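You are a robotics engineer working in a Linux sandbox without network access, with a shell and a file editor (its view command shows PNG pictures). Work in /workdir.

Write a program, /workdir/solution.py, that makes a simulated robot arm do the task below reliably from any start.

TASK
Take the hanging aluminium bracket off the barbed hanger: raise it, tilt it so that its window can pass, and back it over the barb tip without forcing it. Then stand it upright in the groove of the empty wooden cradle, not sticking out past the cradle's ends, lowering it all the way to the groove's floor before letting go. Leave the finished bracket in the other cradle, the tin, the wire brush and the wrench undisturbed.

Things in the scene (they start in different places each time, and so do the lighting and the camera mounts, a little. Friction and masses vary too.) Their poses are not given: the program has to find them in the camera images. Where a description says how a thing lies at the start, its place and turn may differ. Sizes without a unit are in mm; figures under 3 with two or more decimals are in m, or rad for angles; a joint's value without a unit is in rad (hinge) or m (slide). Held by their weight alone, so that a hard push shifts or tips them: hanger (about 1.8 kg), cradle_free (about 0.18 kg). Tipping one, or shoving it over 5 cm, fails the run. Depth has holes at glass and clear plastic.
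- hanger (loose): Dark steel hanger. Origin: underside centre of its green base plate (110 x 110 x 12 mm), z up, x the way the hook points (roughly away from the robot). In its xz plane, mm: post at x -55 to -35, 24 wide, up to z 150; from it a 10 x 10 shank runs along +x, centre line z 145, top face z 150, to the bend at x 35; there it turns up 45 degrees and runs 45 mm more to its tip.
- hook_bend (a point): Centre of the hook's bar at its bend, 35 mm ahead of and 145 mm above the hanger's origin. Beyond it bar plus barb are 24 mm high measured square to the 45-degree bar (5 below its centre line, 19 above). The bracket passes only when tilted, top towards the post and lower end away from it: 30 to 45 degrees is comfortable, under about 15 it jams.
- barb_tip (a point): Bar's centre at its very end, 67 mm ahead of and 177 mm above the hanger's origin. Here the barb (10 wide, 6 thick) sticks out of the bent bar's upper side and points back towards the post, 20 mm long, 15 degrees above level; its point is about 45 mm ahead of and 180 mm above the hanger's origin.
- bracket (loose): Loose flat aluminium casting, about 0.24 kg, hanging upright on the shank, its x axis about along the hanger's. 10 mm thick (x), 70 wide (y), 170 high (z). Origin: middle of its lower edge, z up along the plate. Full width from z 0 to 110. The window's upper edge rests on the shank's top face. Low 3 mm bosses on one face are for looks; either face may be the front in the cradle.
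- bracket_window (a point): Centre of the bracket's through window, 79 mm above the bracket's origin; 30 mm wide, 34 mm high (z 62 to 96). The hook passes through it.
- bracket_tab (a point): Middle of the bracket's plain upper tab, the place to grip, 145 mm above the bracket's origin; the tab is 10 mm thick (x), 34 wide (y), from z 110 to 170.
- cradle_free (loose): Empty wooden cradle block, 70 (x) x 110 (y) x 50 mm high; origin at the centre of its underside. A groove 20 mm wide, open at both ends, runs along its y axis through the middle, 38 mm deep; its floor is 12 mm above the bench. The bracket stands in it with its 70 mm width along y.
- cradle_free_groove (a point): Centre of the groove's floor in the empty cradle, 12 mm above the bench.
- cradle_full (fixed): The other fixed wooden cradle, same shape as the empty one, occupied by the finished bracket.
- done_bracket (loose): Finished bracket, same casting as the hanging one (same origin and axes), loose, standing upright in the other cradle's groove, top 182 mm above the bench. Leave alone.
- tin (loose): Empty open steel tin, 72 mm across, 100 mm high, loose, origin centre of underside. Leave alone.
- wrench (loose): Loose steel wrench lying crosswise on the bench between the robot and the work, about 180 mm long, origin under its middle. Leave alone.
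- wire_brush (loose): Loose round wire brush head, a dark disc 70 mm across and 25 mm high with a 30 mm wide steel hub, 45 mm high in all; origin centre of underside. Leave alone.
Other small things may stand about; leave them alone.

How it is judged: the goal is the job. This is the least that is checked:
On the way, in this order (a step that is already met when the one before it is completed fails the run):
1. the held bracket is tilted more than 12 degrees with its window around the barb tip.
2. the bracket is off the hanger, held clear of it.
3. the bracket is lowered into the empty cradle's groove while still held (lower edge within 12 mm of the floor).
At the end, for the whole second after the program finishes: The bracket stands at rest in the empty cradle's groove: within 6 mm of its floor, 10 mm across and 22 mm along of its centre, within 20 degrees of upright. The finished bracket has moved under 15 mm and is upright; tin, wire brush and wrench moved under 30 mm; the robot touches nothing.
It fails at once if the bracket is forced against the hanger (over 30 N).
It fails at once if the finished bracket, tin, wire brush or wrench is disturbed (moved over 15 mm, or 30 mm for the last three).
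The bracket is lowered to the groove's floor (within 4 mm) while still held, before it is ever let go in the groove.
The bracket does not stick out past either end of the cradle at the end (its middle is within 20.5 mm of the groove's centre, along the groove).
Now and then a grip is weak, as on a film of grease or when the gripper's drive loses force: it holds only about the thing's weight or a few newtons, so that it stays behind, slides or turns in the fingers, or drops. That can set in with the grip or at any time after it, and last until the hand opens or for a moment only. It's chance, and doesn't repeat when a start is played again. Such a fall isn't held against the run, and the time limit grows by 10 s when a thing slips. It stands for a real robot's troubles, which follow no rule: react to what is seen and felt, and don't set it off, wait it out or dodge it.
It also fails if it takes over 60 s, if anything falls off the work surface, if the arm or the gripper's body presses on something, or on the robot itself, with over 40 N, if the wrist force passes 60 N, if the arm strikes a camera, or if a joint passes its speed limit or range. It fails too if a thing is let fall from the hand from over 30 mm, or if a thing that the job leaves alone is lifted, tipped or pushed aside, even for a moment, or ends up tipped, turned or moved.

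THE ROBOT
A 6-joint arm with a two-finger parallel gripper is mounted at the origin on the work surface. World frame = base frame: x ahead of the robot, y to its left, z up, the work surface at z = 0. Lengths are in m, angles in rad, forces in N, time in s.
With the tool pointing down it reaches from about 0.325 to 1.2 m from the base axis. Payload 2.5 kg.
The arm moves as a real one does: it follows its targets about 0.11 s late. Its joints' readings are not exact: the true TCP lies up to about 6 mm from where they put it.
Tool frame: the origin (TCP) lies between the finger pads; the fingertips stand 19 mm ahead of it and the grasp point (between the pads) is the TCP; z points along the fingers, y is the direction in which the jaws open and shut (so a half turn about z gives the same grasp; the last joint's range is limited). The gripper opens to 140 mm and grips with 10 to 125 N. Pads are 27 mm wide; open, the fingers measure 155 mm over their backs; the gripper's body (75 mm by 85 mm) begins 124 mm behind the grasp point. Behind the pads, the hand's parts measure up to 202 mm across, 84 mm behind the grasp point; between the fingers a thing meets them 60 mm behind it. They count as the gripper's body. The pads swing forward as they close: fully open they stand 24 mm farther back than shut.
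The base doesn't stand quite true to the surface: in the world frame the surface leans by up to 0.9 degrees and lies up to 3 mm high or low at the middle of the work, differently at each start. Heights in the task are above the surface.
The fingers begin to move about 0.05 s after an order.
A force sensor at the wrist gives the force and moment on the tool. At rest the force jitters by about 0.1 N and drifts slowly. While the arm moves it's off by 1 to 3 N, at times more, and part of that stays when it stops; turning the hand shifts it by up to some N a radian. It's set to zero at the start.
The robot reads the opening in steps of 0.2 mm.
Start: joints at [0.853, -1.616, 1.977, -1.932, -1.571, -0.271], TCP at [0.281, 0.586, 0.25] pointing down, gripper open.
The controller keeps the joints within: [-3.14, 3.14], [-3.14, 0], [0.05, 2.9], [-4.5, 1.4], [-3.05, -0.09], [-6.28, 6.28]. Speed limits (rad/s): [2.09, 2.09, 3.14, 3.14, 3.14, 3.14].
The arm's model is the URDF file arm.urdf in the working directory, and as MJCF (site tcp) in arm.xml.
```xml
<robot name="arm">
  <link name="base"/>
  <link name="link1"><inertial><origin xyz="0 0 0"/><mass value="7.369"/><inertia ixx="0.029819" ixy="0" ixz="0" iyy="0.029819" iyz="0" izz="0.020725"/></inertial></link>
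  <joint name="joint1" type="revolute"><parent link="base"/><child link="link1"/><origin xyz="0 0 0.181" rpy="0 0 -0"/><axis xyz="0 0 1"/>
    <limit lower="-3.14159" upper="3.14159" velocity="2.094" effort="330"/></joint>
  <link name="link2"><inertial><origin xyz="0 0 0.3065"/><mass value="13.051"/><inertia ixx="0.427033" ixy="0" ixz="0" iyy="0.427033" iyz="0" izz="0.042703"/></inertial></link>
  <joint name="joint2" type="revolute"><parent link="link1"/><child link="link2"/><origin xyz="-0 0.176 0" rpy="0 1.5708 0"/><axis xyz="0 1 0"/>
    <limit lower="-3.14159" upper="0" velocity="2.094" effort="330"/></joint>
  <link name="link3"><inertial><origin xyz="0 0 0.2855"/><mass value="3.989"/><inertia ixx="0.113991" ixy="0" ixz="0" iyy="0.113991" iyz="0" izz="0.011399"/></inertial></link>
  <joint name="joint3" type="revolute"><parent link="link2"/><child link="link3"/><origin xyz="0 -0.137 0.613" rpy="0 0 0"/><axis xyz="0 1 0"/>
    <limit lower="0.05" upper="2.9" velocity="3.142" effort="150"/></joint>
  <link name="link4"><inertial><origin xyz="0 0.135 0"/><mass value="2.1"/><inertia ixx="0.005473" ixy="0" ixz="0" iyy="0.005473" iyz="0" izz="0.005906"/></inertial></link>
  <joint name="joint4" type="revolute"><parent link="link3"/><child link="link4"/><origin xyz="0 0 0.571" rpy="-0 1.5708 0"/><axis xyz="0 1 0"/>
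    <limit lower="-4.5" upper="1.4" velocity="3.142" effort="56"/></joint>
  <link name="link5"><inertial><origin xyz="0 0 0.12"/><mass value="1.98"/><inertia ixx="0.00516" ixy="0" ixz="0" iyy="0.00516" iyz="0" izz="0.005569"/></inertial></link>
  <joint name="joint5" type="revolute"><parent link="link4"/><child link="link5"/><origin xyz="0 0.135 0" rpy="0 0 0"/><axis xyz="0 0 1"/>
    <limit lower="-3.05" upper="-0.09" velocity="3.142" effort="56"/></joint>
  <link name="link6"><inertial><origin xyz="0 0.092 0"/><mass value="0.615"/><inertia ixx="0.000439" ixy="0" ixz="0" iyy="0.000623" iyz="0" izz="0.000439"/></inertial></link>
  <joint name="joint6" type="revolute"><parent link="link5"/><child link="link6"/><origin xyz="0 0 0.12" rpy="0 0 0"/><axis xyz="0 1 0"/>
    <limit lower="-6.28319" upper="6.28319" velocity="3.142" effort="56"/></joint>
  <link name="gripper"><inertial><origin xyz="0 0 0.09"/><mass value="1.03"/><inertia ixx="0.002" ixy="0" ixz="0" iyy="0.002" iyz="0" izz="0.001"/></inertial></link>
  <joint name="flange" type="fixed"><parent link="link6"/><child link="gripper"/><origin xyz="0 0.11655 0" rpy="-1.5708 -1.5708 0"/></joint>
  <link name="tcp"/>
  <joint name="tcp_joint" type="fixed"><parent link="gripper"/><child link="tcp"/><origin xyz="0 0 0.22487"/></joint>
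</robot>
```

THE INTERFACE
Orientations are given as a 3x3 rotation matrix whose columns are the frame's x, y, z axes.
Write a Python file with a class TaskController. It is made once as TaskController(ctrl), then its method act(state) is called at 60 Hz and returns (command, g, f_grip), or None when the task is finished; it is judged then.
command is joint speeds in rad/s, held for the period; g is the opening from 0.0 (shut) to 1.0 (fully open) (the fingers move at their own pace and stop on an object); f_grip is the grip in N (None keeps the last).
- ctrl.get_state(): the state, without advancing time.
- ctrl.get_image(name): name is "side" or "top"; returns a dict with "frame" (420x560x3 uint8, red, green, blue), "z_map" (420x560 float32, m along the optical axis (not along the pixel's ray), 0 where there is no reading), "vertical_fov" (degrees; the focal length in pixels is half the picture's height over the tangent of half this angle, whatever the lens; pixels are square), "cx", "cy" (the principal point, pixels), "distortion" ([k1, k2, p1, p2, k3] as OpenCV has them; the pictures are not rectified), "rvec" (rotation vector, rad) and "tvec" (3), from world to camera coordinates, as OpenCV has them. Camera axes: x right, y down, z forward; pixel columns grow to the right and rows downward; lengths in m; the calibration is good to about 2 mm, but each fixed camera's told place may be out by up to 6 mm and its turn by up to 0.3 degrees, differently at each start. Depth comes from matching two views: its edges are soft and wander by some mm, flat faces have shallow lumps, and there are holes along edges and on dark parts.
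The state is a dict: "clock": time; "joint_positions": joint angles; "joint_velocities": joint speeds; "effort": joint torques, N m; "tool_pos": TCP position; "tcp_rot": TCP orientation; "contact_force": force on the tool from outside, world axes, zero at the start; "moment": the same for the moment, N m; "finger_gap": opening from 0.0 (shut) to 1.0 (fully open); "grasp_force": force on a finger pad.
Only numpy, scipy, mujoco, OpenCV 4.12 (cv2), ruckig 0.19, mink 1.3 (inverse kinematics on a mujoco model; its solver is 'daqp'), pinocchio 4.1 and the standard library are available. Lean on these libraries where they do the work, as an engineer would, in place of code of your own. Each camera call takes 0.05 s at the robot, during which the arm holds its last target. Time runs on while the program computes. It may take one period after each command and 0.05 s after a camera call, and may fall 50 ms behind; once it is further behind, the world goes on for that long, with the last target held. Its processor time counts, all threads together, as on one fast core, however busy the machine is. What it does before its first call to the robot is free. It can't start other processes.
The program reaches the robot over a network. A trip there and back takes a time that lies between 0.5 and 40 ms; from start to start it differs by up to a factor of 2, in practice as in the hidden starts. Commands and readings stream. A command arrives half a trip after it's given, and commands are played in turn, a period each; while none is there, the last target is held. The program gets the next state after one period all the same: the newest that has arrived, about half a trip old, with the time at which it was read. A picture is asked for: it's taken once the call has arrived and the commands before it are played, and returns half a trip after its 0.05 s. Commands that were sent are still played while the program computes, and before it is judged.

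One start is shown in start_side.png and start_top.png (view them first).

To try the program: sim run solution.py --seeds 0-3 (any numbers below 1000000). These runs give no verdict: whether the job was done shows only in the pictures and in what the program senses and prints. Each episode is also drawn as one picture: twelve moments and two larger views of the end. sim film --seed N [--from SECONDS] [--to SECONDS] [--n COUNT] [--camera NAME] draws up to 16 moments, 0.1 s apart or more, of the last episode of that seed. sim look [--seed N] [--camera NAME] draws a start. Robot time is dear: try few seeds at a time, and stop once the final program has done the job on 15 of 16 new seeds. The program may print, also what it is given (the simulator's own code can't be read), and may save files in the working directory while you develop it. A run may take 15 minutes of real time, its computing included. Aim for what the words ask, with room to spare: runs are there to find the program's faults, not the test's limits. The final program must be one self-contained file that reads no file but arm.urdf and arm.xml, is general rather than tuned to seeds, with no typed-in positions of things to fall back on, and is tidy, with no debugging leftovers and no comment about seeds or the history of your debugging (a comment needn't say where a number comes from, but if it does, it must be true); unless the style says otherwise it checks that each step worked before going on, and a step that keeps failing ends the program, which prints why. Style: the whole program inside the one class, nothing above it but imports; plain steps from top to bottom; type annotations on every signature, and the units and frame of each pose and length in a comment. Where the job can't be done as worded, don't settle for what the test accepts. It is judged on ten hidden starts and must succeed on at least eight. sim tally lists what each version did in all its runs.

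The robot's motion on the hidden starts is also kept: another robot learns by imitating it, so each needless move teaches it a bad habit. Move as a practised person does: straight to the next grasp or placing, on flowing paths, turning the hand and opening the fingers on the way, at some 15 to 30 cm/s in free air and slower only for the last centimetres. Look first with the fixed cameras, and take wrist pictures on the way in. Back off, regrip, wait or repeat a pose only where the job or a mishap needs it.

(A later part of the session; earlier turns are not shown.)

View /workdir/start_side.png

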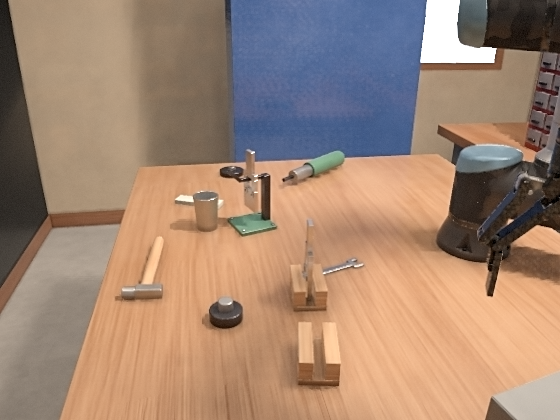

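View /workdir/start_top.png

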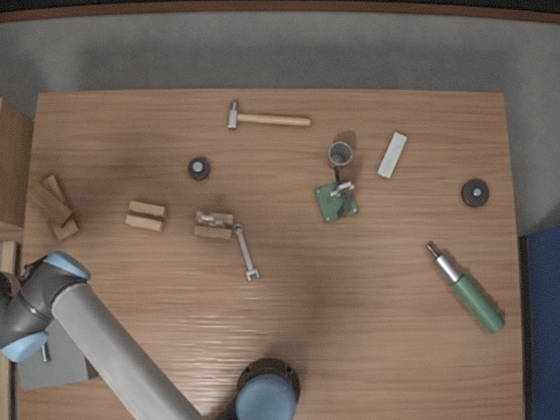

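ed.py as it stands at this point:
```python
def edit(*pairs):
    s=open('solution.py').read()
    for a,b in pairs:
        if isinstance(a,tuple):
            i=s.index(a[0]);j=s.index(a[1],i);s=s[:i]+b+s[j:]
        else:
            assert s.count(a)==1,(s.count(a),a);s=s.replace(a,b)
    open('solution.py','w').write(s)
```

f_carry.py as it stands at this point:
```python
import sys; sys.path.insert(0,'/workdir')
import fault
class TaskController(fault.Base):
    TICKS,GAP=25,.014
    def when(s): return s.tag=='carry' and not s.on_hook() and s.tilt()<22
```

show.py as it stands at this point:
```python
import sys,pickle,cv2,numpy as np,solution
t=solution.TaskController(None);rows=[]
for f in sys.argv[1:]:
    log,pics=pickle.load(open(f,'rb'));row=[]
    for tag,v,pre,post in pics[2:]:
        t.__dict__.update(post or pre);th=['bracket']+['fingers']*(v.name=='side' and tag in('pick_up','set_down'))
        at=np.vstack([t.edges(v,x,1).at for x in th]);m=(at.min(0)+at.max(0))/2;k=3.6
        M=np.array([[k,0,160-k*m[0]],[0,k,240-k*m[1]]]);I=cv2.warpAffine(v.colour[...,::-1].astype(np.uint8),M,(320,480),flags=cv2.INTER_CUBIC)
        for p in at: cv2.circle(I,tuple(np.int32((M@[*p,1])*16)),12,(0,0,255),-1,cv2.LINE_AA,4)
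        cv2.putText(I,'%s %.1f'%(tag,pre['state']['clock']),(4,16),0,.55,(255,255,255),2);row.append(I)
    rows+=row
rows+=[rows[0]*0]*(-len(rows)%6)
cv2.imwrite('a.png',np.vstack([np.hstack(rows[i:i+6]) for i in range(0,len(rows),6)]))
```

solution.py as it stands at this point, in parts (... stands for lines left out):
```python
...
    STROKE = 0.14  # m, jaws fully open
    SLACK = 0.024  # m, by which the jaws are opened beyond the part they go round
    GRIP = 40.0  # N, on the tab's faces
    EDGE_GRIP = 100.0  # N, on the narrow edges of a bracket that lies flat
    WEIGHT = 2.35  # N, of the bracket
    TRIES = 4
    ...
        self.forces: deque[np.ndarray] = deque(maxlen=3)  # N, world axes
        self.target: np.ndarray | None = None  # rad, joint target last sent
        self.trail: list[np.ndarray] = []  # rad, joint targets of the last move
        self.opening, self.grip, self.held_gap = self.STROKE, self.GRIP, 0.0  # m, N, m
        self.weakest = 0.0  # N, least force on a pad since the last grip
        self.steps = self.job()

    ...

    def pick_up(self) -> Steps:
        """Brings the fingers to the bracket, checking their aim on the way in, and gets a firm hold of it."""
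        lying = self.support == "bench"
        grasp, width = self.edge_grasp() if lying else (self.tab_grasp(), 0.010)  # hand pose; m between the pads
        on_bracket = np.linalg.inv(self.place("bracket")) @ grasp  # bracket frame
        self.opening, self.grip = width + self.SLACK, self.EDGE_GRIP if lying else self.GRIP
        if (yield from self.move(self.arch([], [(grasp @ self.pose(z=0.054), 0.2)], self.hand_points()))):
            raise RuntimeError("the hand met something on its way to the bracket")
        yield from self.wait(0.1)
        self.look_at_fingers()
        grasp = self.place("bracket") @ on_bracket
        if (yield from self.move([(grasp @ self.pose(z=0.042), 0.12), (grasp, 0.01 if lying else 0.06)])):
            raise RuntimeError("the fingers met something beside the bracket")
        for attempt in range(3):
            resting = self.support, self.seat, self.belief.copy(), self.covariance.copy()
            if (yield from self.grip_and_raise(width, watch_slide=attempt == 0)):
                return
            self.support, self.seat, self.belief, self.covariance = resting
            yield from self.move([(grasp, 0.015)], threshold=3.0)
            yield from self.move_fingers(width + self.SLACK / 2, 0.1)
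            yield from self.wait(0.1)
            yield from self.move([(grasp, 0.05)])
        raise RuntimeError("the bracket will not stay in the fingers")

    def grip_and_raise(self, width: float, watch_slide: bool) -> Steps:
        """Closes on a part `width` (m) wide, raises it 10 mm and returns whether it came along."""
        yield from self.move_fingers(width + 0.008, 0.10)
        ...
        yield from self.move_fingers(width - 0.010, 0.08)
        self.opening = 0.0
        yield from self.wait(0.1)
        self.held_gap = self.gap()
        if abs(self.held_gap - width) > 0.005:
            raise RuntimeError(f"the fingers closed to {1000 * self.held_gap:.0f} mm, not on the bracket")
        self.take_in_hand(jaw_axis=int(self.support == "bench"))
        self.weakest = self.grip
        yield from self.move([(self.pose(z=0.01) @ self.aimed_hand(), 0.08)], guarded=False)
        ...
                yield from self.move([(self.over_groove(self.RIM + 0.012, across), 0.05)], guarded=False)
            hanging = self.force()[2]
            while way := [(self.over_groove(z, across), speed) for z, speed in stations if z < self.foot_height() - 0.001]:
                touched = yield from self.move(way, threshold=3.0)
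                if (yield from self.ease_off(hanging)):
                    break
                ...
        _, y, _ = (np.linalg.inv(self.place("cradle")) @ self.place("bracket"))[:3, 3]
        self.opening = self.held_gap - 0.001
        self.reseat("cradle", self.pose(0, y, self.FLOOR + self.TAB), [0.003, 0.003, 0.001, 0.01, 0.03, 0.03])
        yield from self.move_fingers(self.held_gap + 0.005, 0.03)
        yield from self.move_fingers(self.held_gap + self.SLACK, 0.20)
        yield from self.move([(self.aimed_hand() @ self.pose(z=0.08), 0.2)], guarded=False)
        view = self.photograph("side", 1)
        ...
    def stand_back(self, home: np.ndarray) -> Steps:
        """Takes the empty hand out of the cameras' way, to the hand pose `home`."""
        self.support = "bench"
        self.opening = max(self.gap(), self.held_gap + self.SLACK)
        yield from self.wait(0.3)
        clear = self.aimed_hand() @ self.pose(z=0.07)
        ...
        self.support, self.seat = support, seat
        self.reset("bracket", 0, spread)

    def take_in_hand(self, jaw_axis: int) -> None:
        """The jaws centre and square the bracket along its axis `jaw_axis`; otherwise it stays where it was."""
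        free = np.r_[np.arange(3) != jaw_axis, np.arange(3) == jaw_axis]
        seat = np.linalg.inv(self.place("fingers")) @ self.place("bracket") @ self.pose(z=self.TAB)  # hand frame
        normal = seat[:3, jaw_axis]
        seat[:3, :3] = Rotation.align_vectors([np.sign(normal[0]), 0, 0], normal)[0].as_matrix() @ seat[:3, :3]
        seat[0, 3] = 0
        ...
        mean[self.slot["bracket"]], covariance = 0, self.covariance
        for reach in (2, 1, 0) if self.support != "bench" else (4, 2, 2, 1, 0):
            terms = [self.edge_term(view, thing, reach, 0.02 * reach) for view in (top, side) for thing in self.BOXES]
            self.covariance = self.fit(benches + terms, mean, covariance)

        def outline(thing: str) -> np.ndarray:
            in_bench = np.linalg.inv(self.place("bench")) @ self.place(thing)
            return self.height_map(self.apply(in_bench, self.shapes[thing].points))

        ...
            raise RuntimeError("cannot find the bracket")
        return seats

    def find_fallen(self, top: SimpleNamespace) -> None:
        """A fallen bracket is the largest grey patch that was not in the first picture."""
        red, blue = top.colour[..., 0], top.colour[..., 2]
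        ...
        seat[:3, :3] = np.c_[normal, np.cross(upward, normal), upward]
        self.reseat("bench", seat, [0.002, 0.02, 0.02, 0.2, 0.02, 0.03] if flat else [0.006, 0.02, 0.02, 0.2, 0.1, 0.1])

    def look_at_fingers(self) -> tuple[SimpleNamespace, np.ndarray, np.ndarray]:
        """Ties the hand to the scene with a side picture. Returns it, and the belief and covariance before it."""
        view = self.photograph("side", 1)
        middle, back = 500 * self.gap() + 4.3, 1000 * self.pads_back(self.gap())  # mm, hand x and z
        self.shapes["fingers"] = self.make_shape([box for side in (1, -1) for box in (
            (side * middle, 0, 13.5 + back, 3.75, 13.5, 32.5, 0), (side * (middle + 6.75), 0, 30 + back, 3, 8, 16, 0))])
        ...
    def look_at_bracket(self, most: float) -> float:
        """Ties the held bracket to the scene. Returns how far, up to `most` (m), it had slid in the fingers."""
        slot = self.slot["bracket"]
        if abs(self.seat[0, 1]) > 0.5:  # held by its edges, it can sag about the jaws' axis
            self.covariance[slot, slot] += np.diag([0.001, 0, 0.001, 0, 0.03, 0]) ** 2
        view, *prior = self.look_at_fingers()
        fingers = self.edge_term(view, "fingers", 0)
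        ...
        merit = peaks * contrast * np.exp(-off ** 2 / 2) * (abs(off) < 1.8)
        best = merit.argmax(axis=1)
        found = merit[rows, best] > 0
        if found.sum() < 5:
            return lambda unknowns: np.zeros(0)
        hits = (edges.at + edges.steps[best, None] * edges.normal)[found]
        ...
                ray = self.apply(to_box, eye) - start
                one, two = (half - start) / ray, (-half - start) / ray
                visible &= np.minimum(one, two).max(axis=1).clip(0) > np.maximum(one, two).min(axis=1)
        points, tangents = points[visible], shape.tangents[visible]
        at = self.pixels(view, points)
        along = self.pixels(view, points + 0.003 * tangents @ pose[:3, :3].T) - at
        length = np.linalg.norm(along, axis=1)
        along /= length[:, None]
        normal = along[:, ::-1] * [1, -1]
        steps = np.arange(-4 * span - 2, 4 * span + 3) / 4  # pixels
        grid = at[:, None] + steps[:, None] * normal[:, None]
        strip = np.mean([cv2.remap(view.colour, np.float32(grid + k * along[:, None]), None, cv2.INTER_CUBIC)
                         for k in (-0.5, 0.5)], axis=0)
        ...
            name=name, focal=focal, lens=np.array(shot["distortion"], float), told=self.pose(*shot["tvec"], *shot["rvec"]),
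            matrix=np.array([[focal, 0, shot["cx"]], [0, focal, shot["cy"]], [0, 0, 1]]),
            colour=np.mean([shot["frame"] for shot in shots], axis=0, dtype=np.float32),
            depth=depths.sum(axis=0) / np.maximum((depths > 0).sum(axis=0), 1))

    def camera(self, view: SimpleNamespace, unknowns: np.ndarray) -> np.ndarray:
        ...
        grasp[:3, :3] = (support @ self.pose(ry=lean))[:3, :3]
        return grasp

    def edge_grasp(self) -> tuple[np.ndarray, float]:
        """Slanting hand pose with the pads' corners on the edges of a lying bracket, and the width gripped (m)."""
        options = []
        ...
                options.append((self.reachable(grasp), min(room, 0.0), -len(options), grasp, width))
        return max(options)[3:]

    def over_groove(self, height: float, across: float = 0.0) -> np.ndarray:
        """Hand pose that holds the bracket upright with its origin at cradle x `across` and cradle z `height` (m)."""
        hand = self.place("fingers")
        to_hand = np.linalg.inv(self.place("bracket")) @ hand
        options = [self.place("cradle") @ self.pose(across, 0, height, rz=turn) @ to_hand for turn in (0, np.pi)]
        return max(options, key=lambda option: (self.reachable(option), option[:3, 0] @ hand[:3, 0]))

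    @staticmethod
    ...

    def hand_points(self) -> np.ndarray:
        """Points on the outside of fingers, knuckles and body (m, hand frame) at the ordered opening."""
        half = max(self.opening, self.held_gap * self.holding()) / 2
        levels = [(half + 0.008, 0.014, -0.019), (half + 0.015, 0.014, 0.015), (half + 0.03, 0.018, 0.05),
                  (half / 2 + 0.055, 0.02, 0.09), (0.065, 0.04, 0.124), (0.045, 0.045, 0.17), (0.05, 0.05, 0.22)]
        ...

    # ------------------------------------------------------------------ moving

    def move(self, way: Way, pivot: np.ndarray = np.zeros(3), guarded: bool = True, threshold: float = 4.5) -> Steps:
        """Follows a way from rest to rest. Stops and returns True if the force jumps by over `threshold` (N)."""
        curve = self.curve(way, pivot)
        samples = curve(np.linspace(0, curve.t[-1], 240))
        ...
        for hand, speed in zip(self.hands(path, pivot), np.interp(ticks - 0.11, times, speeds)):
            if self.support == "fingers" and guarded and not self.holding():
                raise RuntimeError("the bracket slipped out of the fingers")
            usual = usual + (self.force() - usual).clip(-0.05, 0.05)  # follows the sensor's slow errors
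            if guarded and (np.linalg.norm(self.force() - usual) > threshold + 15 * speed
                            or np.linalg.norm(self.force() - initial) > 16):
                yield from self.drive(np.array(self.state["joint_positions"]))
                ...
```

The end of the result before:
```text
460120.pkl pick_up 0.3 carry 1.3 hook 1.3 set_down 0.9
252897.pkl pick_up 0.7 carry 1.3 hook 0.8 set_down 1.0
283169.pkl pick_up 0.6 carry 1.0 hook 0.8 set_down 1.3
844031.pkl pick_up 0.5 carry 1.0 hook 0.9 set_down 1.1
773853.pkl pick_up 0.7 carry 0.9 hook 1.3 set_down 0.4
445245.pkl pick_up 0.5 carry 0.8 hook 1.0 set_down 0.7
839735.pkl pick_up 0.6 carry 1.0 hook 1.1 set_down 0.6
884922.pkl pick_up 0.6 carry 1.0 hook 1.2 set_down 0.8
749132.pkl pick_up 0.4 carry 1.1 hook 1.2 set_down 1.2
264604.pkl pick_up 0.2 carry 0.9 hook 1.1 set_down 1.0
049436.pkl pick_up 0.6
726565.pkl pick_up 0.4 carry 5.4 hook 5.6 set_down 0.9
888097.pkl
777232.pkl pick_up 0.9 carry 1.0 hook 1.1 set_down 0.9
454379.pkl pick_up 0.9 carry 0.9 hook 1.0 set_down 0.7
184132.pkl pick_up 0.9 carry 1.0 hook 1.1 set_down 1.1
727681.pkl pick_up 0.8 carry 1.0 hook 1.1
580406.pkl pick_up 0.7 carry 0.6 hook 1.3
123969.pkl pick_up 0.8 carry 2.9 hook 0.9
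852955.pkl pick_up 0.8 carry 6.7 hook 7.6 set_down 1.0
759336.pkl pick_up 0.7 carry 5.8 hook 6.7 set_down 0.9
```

```bash
cd /workdir; python - <<'E'
from ed import edit
edit(("guarded: bool = True, threshold: float = 4.5) -> Steps:","guarded: bool = True) -> Steps:"),
("Stops and returns True if the force jumps by over `threshold` (N).","If guarded, it stops and returns True on touching something."),
(".clip(-0.05, 0.05)",".clip(-0.025, 0.025)"),("> threshold + 15 * speed","> self.TOUCH + 12 * speed"),
("yield from self.move([(grasp, 0.015)], threshold=3.0)","yield from self.move([(grasp, 0.015)])"),("self.move(way, threshold=3.0)","self.move(way)"),
("    TRIES = 4","    TOUCH = 3.0  # N, a rise in force that means contact; more is allowed at speed\n    TRIES = 4"),
("        self.opening, self.grip, self.held_gap = self.STROKE, self.GRIP, 0.0  # m, N, m\n","        self.opening, self.grip = self.STROKE, self.GRIP  # m and N, as ordered\n        self.width, self.held_gap = 0.010, 0.0  # m, of the part gripped, and the (flexed) jaws' reading on it\n"),
("grasp, width = self.edge_grasp() if lying else (self.tab_grasp(), 0.010)  # hand pose; m between the pads","grasp, self.width = self.edge_grasp() if lying else (self.tab_grasp(), 0.010)"),
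("self.opening, self.grip = width + self.SLACK","self.opening, self.grip = self.width + self.SLACK"),
("self.grip_and_raise(width, watch_slide","self.grip_and_raise(watch_slide"),("self.move_fingers(width + self.SLACK / 2","self.move_fingers(self.width + self.SLACK / 2"),
(("    def grip_and_raise","        self.held_gap = self.gap()"),'''    def grip_and_raise(self, watch_slide: bool) -> Steps:
        """Closes on the bracket, raises it 10 mm and returns whether it came along."""
        yield from self.move_fingers(self.width + 0.008, 0.10)
        unloaded = self.force()[2]
        yield from self.move_fingers(self.width - 0.010, 0.08)
        self.opening = 0.0
        yield from self.wait(0.1 * self.grip / self.GRIP)
'''),
("abs(self.held_gap - width) > 0.005","not self.width - 0.00015 * self.grip < self.held_gap < self.width + 0.004"),
("self.held_gap + 0.005, 0.03","self.width + 0.004, 0.03"),("self.held_gap + self.SLACK, 0.20","self.width + self.SLACK, 0.20"),("max(self.gap(), self.held_gap + self.SLACK)","max(self.gap(), self.width + self.SLACK)"),
("max(self.opening, self.held_gap * self.holding()) / 2","max(self.opening, self.width) / 2"),
("        middle, back = 500 * self.gap() + 4.3, 1000 * self.pads_back(self.gap())","        gap = max(self.gap(), self.width - 0.0015)\n        middle, back = 500 * gap + 4.3, 1000 * self.pads_back(gap)"),
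)
E
sim run f_carry.py --seeds 14,16,20,21 | grep -v "drawn\|seat"
```

```text
seed 14: ran (26.79 s, 1.24 s of it while the program computed)
  peaks (forces smoothed over 0.04 s; joint_speed as a share of its limit): {'wrist_N': 8.72, 'joint_speed': 0.48}
  printed:
     survey hanger H [507.3 -14.3 315.8] C [429.4 319.6  60.9] B [  0.5  -0.7 133. ]
     aim [ 0.6 -0.7  0.1]
     look hanger [  0.4  -0.6 142.5] -> [  1.3  -1.  142.7] slide 0.0 F [ 0.1 -0.2 -3. ] grasp 40
     FAULT at 8.65
    9.2 s: the bracket slipped out of the fingers
     survey bench H [506.5 -15.2 319.2] C [425.1 319.8  32. ] B [474.7 269.7   4.7]
     aim [-0.1 -0.8 -0.7]
     look cradle [ 47.8 -51.9  13.9] -> [ 47.1 -51.2   7.6] slide 0.0 F [ 0.   0.  -2.8] grasp 98
     look cradle [-0.6 -0.3 84.7] -> [-8.5  0.4 85.2] slide 0.0 F [ 0.1 -0.2 -3.5] grasp 98
     ease True [-0.2 -0.2 14.9] [ 0.  -0.2 -0.3] 0.63s
    25.4 s: the bracket stands in the cradle.
      data/d_15035203807.pkl
seed 16: ran (20.41 s, 1.55 s of it while the program computed)
  peaks (forces smoothed over 0.04 s; joint_speed as a share of its limit): {'wrist_N': 4.15, 'joint_speed': 0.45}
  printed:
     survey hanger H [ 561.8 -120.7  179.5] C [692.3   4.4 281.4] B [  8.1  -0.9 133. ]
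     aim [ 1.4 -1.1  1.1]
     look hanger [  8.   -0.8 142.5] -> [  8.6  -1.  142.6] slide 0.0 F [ 0.4  0.2 -2.8] grasp 39
     FAULT at 8.69
    9.2 s: the bracket slipped out of the fingers
    13.3 s: cannot find the bracket
    15.9 s: cannot find the bracket
    18.5 s: cannot find the bracket
    Giving up after 4 tries.
      data/d_15030238505.pkl
seed 20: ran (26.77 s, 1.27 s of it while the program computed)
  peaks (forces smoothed over 0.04 s; joint_speed as a share of its limit): {'wrist_N': 10.38, 'joint_speed': 0.63}
  printed:
     survey hanger H [403.  300.6 120.1] C [ 416.9 -274.2  386.1] B [ -5.7   1.1 133. ]
     aim [-1.  -0.8  1.4]
     look hanger [ -5.7   0.9 142.6] -> [ -5.7   0.6 142.9] slide 0.0 F [-0.5  0.1 -1.9] grasp 39
     FAULT at 7.97
    8.5 s: the bracket slipped out of the fingers
     survey bench H [404.1 301.2 113.3] C [ 418.2 -273.8  384. ] B [519.6  40.3   5.4]
     aim [-0.1  0.1  0.5]
     look cradle [211.6 253.   14.6] -> [212.2 252.2  16. ] slide 0.0 F [-0.1  0.3 -2.7] grasp 98
     look cradle [-0.1  0.4 84.9] -> [ 5.3 -2.5 86.5] slide 0.0 F [-0.1 -0.1 -2.7] grasp 98
     ease True [ 0.   0.1 13.5] [ 0.1 -0.2  0.4] 0.30s
    25.4 s: the bracket stands in the cradle.
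      data/d_15035122837.pkl
seed 21: stopped at 30.74 s: the program stopped with an error, or used up its computing time (30.74 s, 1.83 s of it while the program computed)
  peaks (forces smoothed over 0.04 s; joint_speed as a share of its limit): {'wrist_N': 3.51, 'joint_speed': 0.58}
  printed:
    Traceback (most recent call last):
      File "/workdir/dev.py", line 38, in act
        r=super().act(st)
      File "/workdir/solution.py", line 102, in act
        target = next(self.steps, None)
      File "/workdir/solution.py", line 118, in job
        self.survey()
        ~~~~~~~~~~~^^
      File "/workdir/dev.py", line 19, in survey
        super().survey();s.pics[-1][3]=s.pics[-2][3]=s.snap()
        ~~~~~~~~~~~~~~^^
      File "/workdir/solution.py", line 353, in survey
      File "/workdir/solution.py", line 407, in find_bracket
        self.find_fallen(top)
        ~~~~~~~~~~~~~~~~^^^^^
      File "/workdir/solution.py", line 425, in find_fallen
        rays = self.rays(top, np.c_[columns, rows])
      File "/workdir/solution.py", line 589, in rays
        flat = cv2.undistortPoints(np.float64(pixels).reshape(-1, 1, 2), view.matrix, view.lens)[:, 0]
               ~~~~~~~~~~~~~~~~~~~^^^^^^^^^^^^^^^^^^^^^^^^^^^^^^^^^^^^^^^^^^^^^^^^^^^^^^^^^^^^^^
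    cv2.error: OpenCV(4.12.0) /io/opencv/modules/calib3d/src/undistort.dispatch.cpp:347: error: (-215:Assertion failed) CV_IS_MAT(_src) && CV_IS_MAT(_dst) && (_src->rows == 1 || _src->cols == 1) && (_dst->rows == 1 || _dst->cols == 1) && _src->cols + _src->rows - 1 == _dst->rows + _dst->cols - 1 && (CV_MAT_TYPE(_src->type) == CV_32FC2 || CV_MAT_TYPE(_src->type) == CV_64FC2) && (CV_MAT_TYPE(_dst->type) == CV_32FC2 || CV_MAT_TYPE(_dst->type) == CV_64FC2) in function 'cvUndistortPointsInternal'
    
     survey hanger H [ 561.6 -286.9 -493.6] C [ 442.5  362.9 -312. ] B [ -3.5  -0.3 133. ]
     aim [ 1.2  0.9 -0.8]
     look hanger [ -3.6  -0.4 142.5] -> [ -4.4  -0.5 142.4] slide 0.0 F [-0.2 -0.2 -2.4] grasp 39
     FAULT at 10.09
    10.6 s: the bracket slipped out of the fingers
     survey bench H [ 560.3 -288.7 -493.6] C [ 441.3  361.1 -310.6] B [ 33.6 628.8  88. ]
     aim [ 0.9 -0.3 -2.7]
    18.8 s: the fingers closed to 0 mm, not on the bracket
     survey bench H [ 561.2 -288.5 -496.4] C [ 442.2  361.  -312.6] B [ 35.9 628.6  86.8]
     aim [ 0.2 -0.4 -0.8]
    27.0 s: the fingers closed to 0 mm, not on the bracket
4 run
```

```bash
cd /workdir; ls -t pics | head -4; python - <<'E'
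import pickle,cv2,numpy as np,glob,os
log,pics=pickle.load(open('data/d_15030238505.pkl','rb'))
a=np.hstack([pics[i][1].colour[...,::-1].astype(np.uint8) for i in (4,5)])
f=max(glob.glob('pics/film_*_21.png'),key=os.path.getmtime);b=cv2.imread(f)
cv2.imwrite('b.png',np.vstack([cv2.resize(a,(1200,450)),b]))
E
python show.py data/d_15035203807.pkl data/d_15035122837.pkl
```

View /workdir/b.png

View /workdir/a.png

```text
film_68_21.png
film_68_20.png
film_68_16.png
film_68_14.png
```

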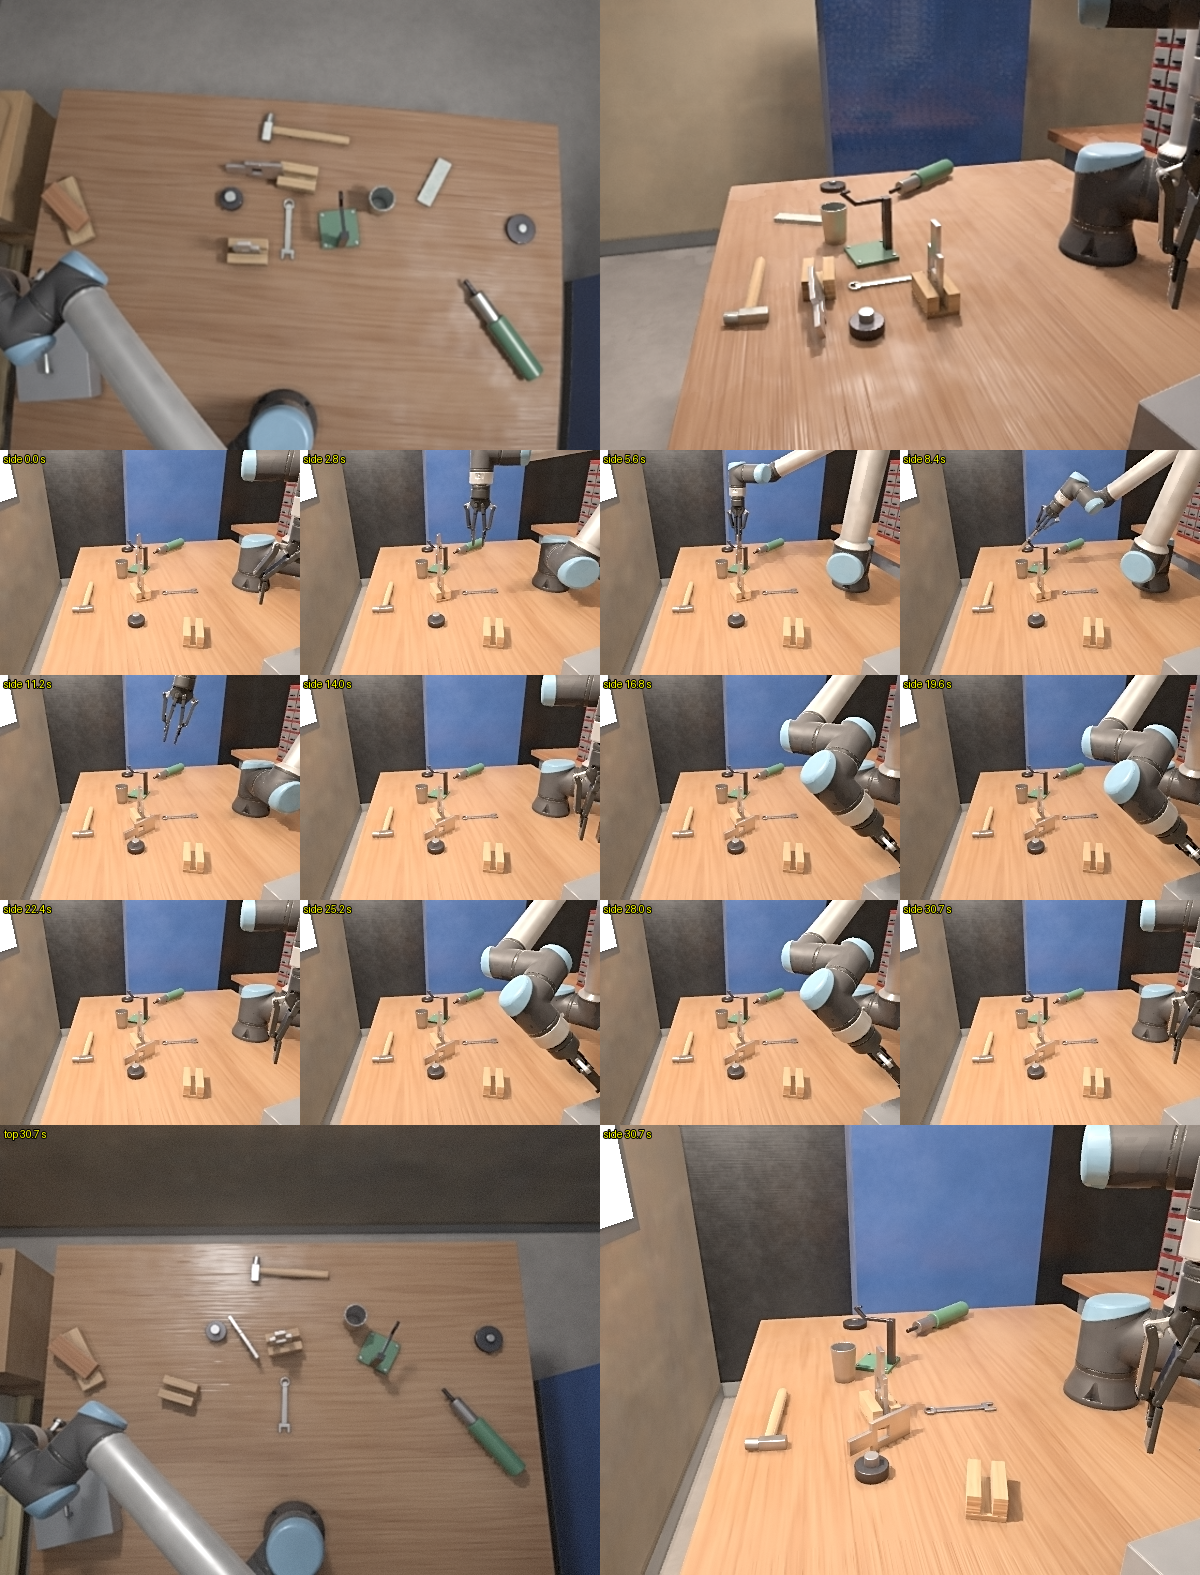

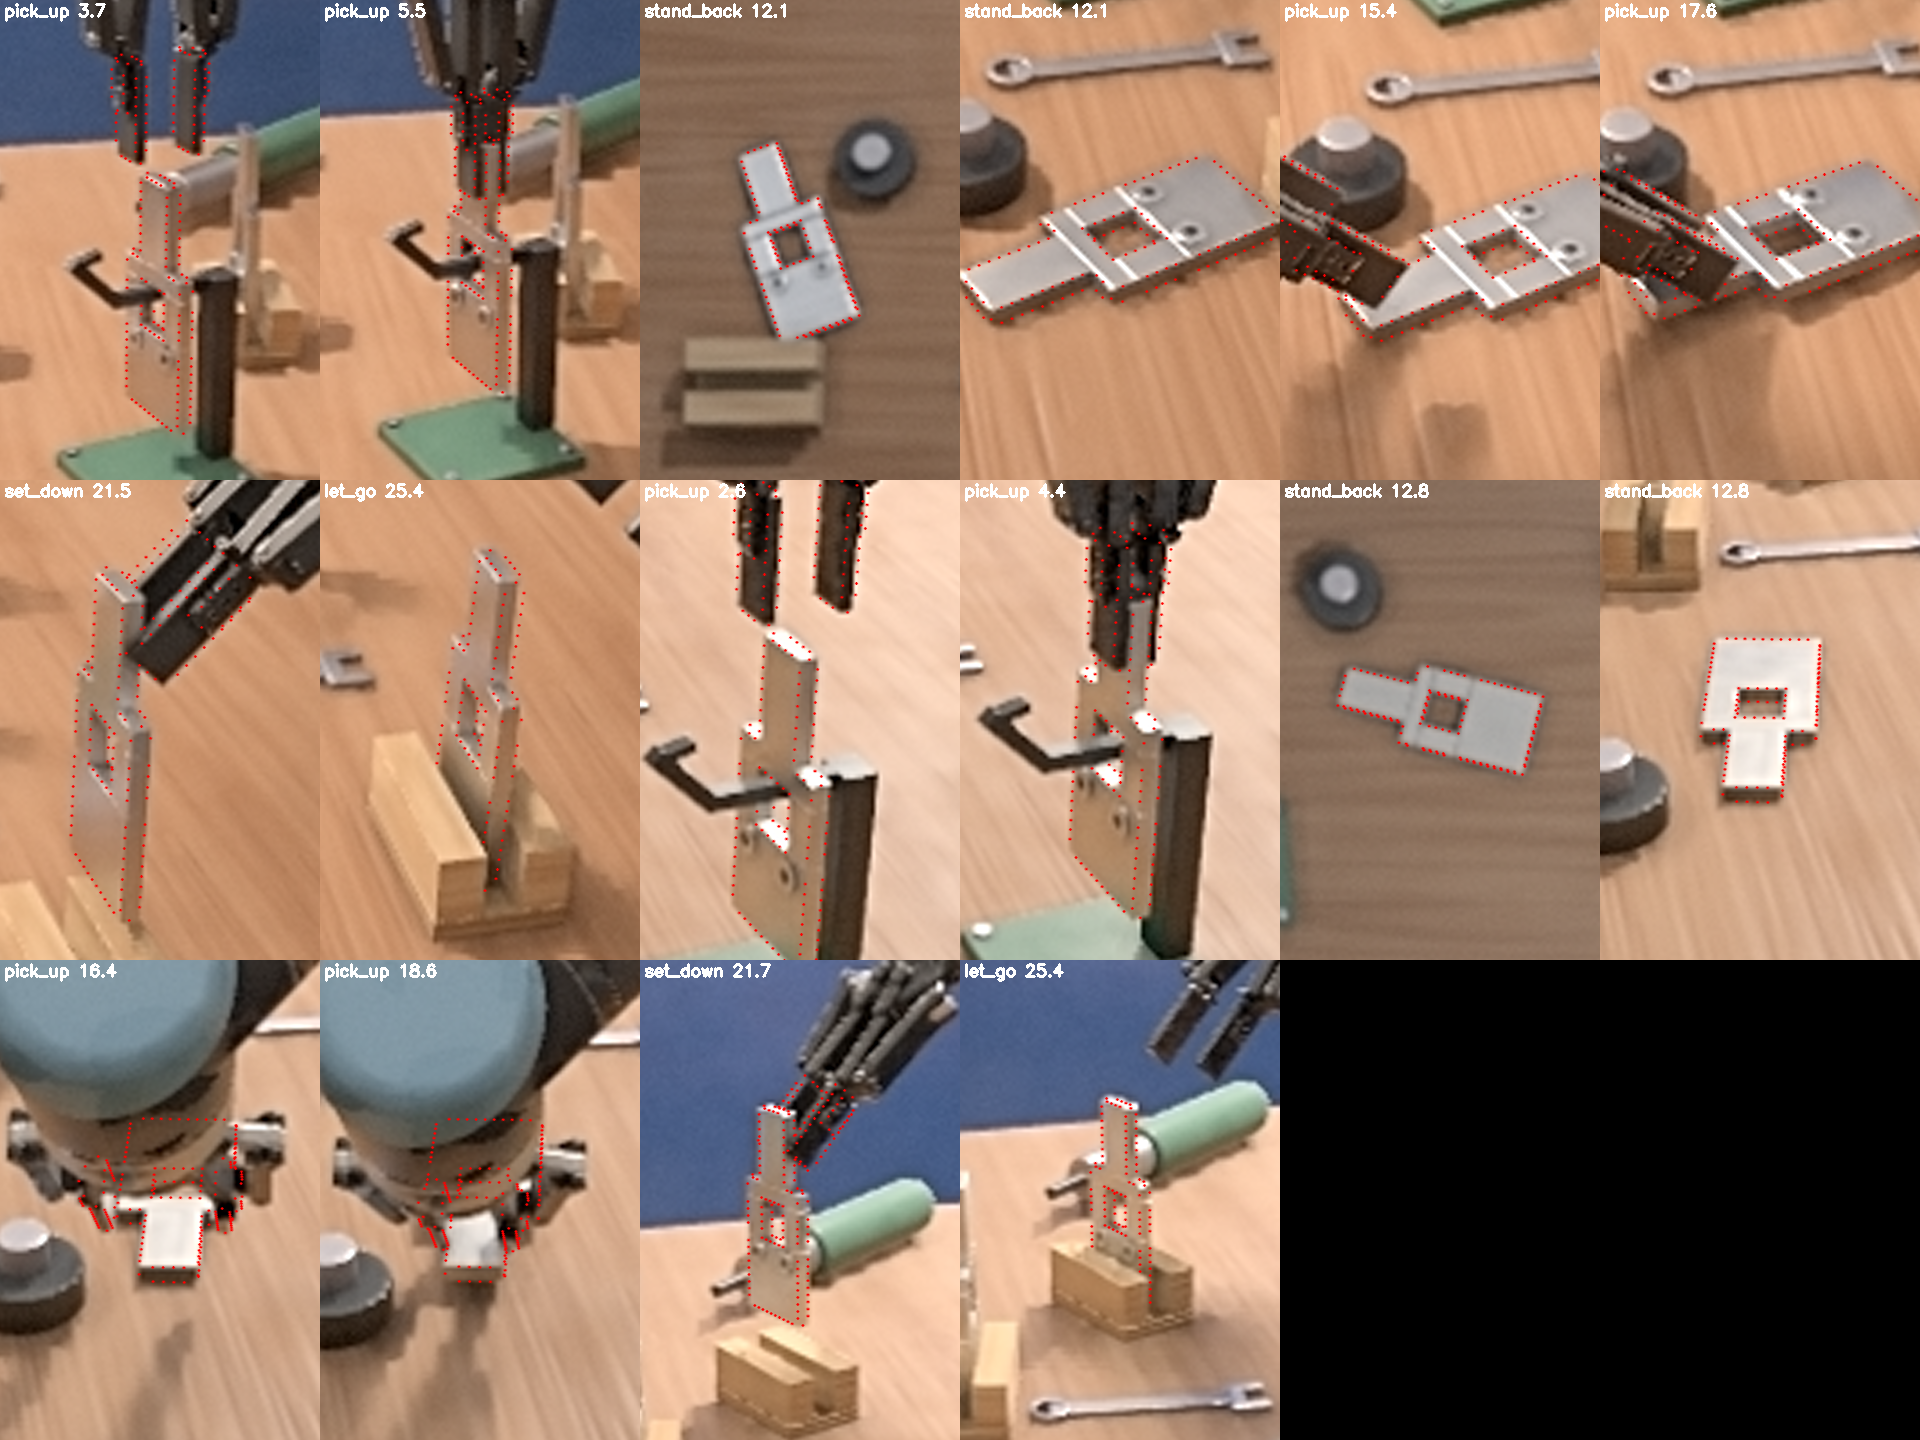

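```bash
cd /workdir; python - <<'E'
from ed import edit
edit((("    def find_fallen(","    def look_at_fingers("),'''    def find_fallen(self, top: SimpleNamespace) -> list[np.ndarray]:
        """Likely seats (bench frame) of a fallen bracket: the largest grey or raised patch that is new in the picture."""
        (red, green, blue), before = np.moveaxis(top.colour, -1, 0), self.first_top
        grey = (red < 1.25 * blue) & (green < 1.12 * red) & (np.linalg.norm(top.colour - before.colour, axis=2) > 22)
        rows, columns = np.nonzero((top.depth > 0) & (grey | (top.depth < before.depth - 0.02)))
        seen = self.on_bench(top, self.rays(top, np.c_[columns, rows]) * top.depth[rows, columns, None])
        on_map = self.height_map(np.c_[seen[:, :2], np.ones(len(seen))]) > 0
        labels = cv2.connectedComponents(np.uint8(on_map))[1][self.cells(seen)]
        sizes = np.bincount(labels, weights=(labels > 0) & (seen[:, 2] > -0.02), minlength=1)  # pixels
        if sizes.max() < 100:
            raise RuntimeError("cannot find the bracket")
        seen = seen[labels == sizes.argmax()]

        def seat_at(middle: np.ndarray, normal: np.ndarray, upward: np.ndarray, height: float) -> np.ndarray:
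            seat = self.pose(*(middle + (self.TAB - height) * upward))  # `middle` is the bracket's point at z `height`
            seat[:3, :3] = np.c_[normal, np.cross(upward, normal), upward]
            return seat

        centre = seen.mean(axis=0)
        long, short = np.pad(np.linalg.svd(seen[:, :2] - centre[:2], full_matrices=False)[2], ((0, 0), (0, 1)))
        if np.std(seen @ short) < 0.011:  # standing on its long edge
            middle = centre + long * np.mean(np.percentile((seen - centre) @ long, [2, 98]))
            middle[2] = 0.035
            self.reseat("bench", np.eye(4), [0.01, 0.01, 0.02, 0.15, 0.1, 0.1])
            return [seat_at(middle + a * short + b * long, short, end * long, 0.085)
                    for end in (1, -1) for a in np.arange(-3, 4) * 0.003 for b in np.arange(-3, 4) * 0.005]

        normal = np.linalg.svd(seen - centre, full_matrices=False)[2][2]
        normal *= np.sign(normal[2])
        flat = centre[2] < 0.014
        if flat:
            centre[2], normal = 0.010, np.array([0.0, 0.0, 1.0])
        eye = self.on_bench(top, np.zeros(3))
        face = eye + (seen - eye) * ((centre - eye) @ normal / ((seen - eye) @ normal))[:, None]
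        centre = face.mean(axis=0)
        upward = np.linalg.svd(face - centre, full_matrices=False)[2][0]
        upward *= np.sign((((face - centre) @ upward) ** 3).sum())  # the narrow tab skews the outline its way
        self.reseat("bench", np.eye(4), [0.002, 0.02, 0.02, 0.2, 0.02, 0.03] if flat else [0.006, 0.02, 0.02, 0.2, 0.1, 0.1])
        return [seat_at(centre - 0.005 * normal, normal, upward, 0.072)]  # the outline's centroid is at z 0.072

'''),
("            self.find_fallen(top)\n            seats = [self.seat]\n","            seats = self.find_fallen(top)\n"),
("""            self.covariance = self.fit(benches + terms, mean, covariance)
""","""            self.covariance = self.fit(benches + terms, mean, covariance)
        if self.support == "bench" and self.best_seat([top, side], [self.seat])[1] < 0.55:
            raise RuntimeError("cannot make out how the fallen bracket lies")
"""),
(("    def edge_grasp(","    def over_groove("),'''    def slanting_grasp(self) -> tuple[np.ndarray, float]:
        """Hand pose for a fallen bracket, slanted so that it can be stood upright, and the width gripped (m)."""
        bracket = self.place("bracket")
        x, y, z = bracket[:3, :3].T
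        flat = abs(x[2]) > 0.7
        jaws, up = (y, x) if flat else (x, y)
        jaws, up = jaws * np.copysign(1, jaws[0]), up * np.copysign(1, up[2])
        options = []
        for slant in np.radians([45, 32, 20]):  # from `up` towards the tab
            for height, width in ((0.145, 0.034), (0.09, 0.070)) if flat else ((0.14, 0.010),):  # m, bracket z, width
                back = np.cos(slant) * up + np.sin(slant) * z
                corner = 0.019 * np.cos(slant) + 0.0135 * np.sin(slant)  # m from the TCP down to a pad's corner
                grasp = self.pose(*(bracket[:3, 3] + height * z + flat * (corner - 0.003) * up - self.pads_back(width) * back))
                grasp[:3, :3] = np.c_[jaws, np.cross(back, jaws), back]
                self.opening, self.width = width + self.SLACK, width
                room = self.clearance([grasp, grasp @ self.pose(z=0.05)], self.hand_points(), 0.006)
                options.append((self.reachable(grasp), min(round(room, 2), 0.0), -len(options), grasp, width))
        return max(options)[3:]

'''),
("        return max(options, key=lambda option: (self.reachable(option), option[:3, 0] @ hand[:3, 0]))",
 "        return max(options, key=lambda option: (self.reachable(option), option[:3, 0] @ hand[:3, 0]))"),
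("""        lying = self.support == "bench"
        grasp, self.width = self.edge_grasp() if lying""","""        fallen = self.support == "bench"
        grasp, self.width = self.slanting_grasp() if fallen"""),
("self.EDGE_GRIP if lying","self.FIRM_GRIP if fallen"),("0.01 if lying","0.01 if fallen"),
("    EDGE_GRIP = 100.0  # N, on the narrow edges of a bracket that lies flat","    FIRM_GRIP = 100.0  # N, on a fallen bracket, whose weight twists it in the fingers"),
('self.take_in_hand(jaw_axis=int(self.support == "bench"))','self.take_in_hand()'),
(("    def take_in_hand(","        normal = seat"),'''    def take_in_hand(self) -> None:
        """The jaws centre the bracket and square it to the pads; otherwise it stays where it was."""
        seat = np.linalg.inv(self.place("fingers")) @ self.place("bracket") @ self.pose(z=self.TAB)  # hand frame
        jaw_axis = np.argmax(abs(seat[0, :3]))
        free = np.r_[np.arange(3) != jaw_axis, np.arange(3) == jaw_axis]
'''),
("""        if abs(self.seat[0, 1]) > 0.5:  # held by its edges, it can sag about the jaws' axis
            self.covariance[slot, slot] += np.diag([0.001, 0, 0.001, 0, 0.03, 0]) ** 2""",
"""        if self.grip == self.FIRM_GRIP:  # picked up from the bench, it can sag about the jaws' axis
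            self.covariance[slot, slot] += np.diag(np.r_[[0.001] * 3, 0.03 * self.seat[0, :3]] ** 2)"""),
("""        points, tangents = points[visible], shape.tangents[visible]
        at = self.pixels(view, points)
""","""        at = self.pixels(view, points)
        depth = cv2.remap(np.float32(view.depth), np.float32(at[None]), None, cv2.INTER_NEAREST)[0]
        visible &= (depth == 0) | (depth > self.apply(self.camera(view, self.belief), points)[:, 2] - 0.06)
        shown = visible.mean()
        visible[0] = True  # OpenCV takes no empty arrays
        points, tangents, at = points[visible], shape.tangents[visible], at[visible]
"""),
("        shown = visible.mean()\n",""),
("np.float32(view.depth), np","view.depth, np"),
("depth=depths.sum(axis=0) / np.maximum((depths > 0).sum(axis=0), 1))","depth=np.float32(depths.sum(axis=0) / np.maximum((depths > 0).sum(axis=0), 1)))"),
("if found.sum() < 5:","if found.sum() < 15:"),
)
E
cat > off3.py <<'E'
import sys,pickle,time,cv2,numpy as np,dev
rows=[]
for f in sys.argv[1:]:
    log,pics=pickle.load(open(f,'rb'));i=[k for k,p in enumerate(pics) if p[1].name=='top'][1]
    t=dev.TaskController(None);t.__dict__.update(pics[i][2]);t.first_top=pics[0][1]
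    for p in pics: p[1].depth=np.float32(p[1].depth)
    t.photograph=lambda n,c:(t.pics.append([0,0,0,0]),pics[i+(n=='side')][1])[1];t0=time.process_time()
    try:t.survey()
    except RuntimeError as e:print(e)
    print(time.process_time()-t0,t.place('bracket')[2]*100);row=[]
    for v in (pics[i][1],pics[i+1][1]):
        at=t.edges(v,'bracket',1).at;m=(at.min(0)+at.max(0))/2;k=4
        M=np.array([[k,0,200-k*m[0]],[0,k,200-k*m[1]]]);I=cv2.warpAffine(v.colour[...,::-1].astype(np.uint8),M,(400,400),flags=cv2.INTER_CUBIC)
        for p in at: cv2.circle(I,tuple(np.int32((M@[*p,1])*16)),14,(0,0,255),-1,cv2.LINE_AA,4)
        rows.append(I)
rows+=[rows[0]*0]*(-len(rows)%4);cv2.imwrite('b.png',np.vstack([np.hstack(rows[i:i+4]) for i in range(0,len(rows),4)]))
E
python off3.py data/d_15030238505.pkl data/d_15035203807.pkl data/d_15035122837.pkl data/d_14902123969.pkl; OMP_NUM_THREADS=1 OPENBLAS_NUM_THREADS=1 python off2.py | cut -c1-140 | head -20; python off3.py data/d_15030238505.pkl data/d_15035203807.pkl >/dev/null
```

View /workdir/b.png

```text
 seat 0 0.40
 seat 0 0.46
cannot make out how the fallen bracket lies
3.918892359 [ 97.8  14.3 -14.9   4.9]
 seat 0 0.78
 seat 0 0.78
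 survey bench H [506.5 -15.2 319.4] C [425.2 319.9  31.7] B [474.8 269.6   4.7]
4.243229769000001 [100.    1.8   0.4   0.1]
 seat 0 0.80
 seat 0 0.80
 survey bench H [404.1 301.2 113.4] C [ 418.2 -273.7  383.9] B [519.6  40.3   5.4]
4.274414516 [100.    1.8  -1.5   0.5]
 seat 0 0.85
 seat 0 0.85
 survey bench H [ 560.2 -120.5  177.7] C [690.8   5.  275.5] B [758.7  76.2   6.3]
4.0946262619999985 [100.   -0.4  -1.7   0.7]
0 0.68 0.23 76 0 0.15 69 0 [ 463.6 -198.2 -387.1  681.1  -24.3  185.4] x -6.3 [-0.2  0.1 -0.  -0.3  0.6 38. ] [46 61 63 69 51 71] ahead [160
1 0.63 0.15 67 0 0.14 69 0 [530.1  52.3 110.  575.5 255.6  20.4] x -4.0 [ -1.1  -0.1  -0.    0.2  -0.2 -19. ] [49 53 68 72 55 68] ahead []
2 0.61 0.19 65 0 0.13 38 0 [ 509.2  323.2 -228.   673.8   52.1 -353.6] x 10.3 [  0.5  -0.3  -0.   -1.1  -1.6 -48.5] [57 58 67 74 39 70] ahea
3 0.59 0.14 77 1 0.07 62 0 [ 403.  -292.4 -281.   478.5   31.5  375.5] x 9.5 [-0.2  0.2 -0.   1.1 -1.6 38.4] [51 63 73 74 69 63] ahead []
4 0.62 0.16 112 4 0.11 60 0 [ 519.9  182.5 -322.7  537.5  -91.1 -265.2] x 9.8 [ 0.5 -0.5 -0.   0.5 -0.2 68.3] [43 57 67 74 70 61] ahead []
5 0.62 0.12 68 0 0.10 56 0 [ 549.2   61.4 -108.8  556.4 -306.5 -209.7] x -7.0 [-0.5 -0.3  0.  -0.4  0.4 46.9] [51 58 65 77 55 65] ahead []
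6 0.64 0.22 87 0 0.10 37 0 [ 475.3 -327.2  -83.7  543.8  309.8 -143.4] x 13.9 [ -2.7   1.8   0.    1.3  -0.7 -35.1] [47 55 60 76 71 66] ahea
7 0.62 0.19 99 0 0.13 69 0 [ 434.2 -307.5 -234.8  553.4  120.3  258.8] x 3.6 [-1.2 -0.2  0.  -0.8  1.  38. ] [49 59 67 70 61 68] ahead []
13 0.61 0.13 64 0 0.14 24 0 [ 416.4  159.  -479.7  675.7   97.1  187.3] x 6.8 [-1.2  0.3 -0.   0.1 -0.1 30.1] [51 59 70 72 57 68] ahead []
14 0.61 0.20 69 0 0.10 70 0 [507.4 -14.2 318.8 429.5 319.7  59.9] x -0.3 [ 0.7 -0.7  0.  -2.1 -0.4 27.9] [50 64 69 74 64 63] ahead []
15 0.60 0.24 54 0 0.12 25 0 [ 434.9  166.9 -513.6  480.7 -230.8 -127.4] x 12.8 [  1.4   0.2  -0.    1.4  -1.1 -10.7] [48 65 65 72 52 67] ahe
16 0.62 0.17 92 0 0.13 59 0 [ 561.9 -120.5  179.2  692.3    4.5  281.1] x 6.5 [ 1.7 -1.  -0.  -0.7  0.4  9.4] [57 59 69 77 70 71] ahead []
17 0.61 0.20 98 2 0.13 71 0 [ 567.8 -231.9  255.2  499.3    4.6 -297.2] x 6.6 [-0.5  0.9  0.  -0.5 -0.  44.2] [46 55 68 70 59 65] ahead []
18 0.61 0.09 38 4 0.13 41 0 [ 410.3  327.  -250.9  542.8 -227.9   64.6] x 12.0 [ 1.  -0.5 -0.   0.9  0.2 38.2] [52 57 60 69 54 66] ahead []
19 0.62 0.19 64 0 0.09 30 0 [ 448.1  141.8 -562.6  489.4 -109.3  255. ] x 18.1 [ -1.8  -0.2   0.   -0.   -0.2 -39.4] [42 61 64 73 50 71] ahe
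20 0.58 0.17 96 1 0.08 55 0 [ 403.   300.7  124.2  416.8 -274.2  384.6] x -6.5 [ 0.7  1.   0.   0.7  0.8 35.5] [43 53 67 73 71 71] ahead []
21 0.58 0.24 75 0 0.13 62 0 [ 561.6 -286.7 -495.2  442.5  363.  -312.6] x -1.9 [ -1.5  -0.2  -0.   -0.3  -0.3 -18.4] [53 53 67 70 60 67] ahe
22 0.63 0.24 82 2 0.14 77 0 [ 555.4  286.4 -103.9  647.4  121.1  355.7] x 7.0 [ 1.2  0.8  0.   1.1 -0.2 60.1] [57 69 71 66 49 64] ahead []
23 0.61 0.12 72 0 0.12 34 0 [ 495.8  302.1 -312.8  630.4   99.6 -215.5] x 2.7 [ 0.6 -0.6 -0.  -2.6  0.2 29.8] [53 59 65 76 62 65] ahead []
24 0.62 0.23 73 0 0.11 43 0 [ 396.2  318.6  118.3  510.5  -64.7 -325.2] x -5.3 [ -2.2  -0.3  -0.    0.7   0.4 -56.4] [54 66 61 69 56 61] ahe
```

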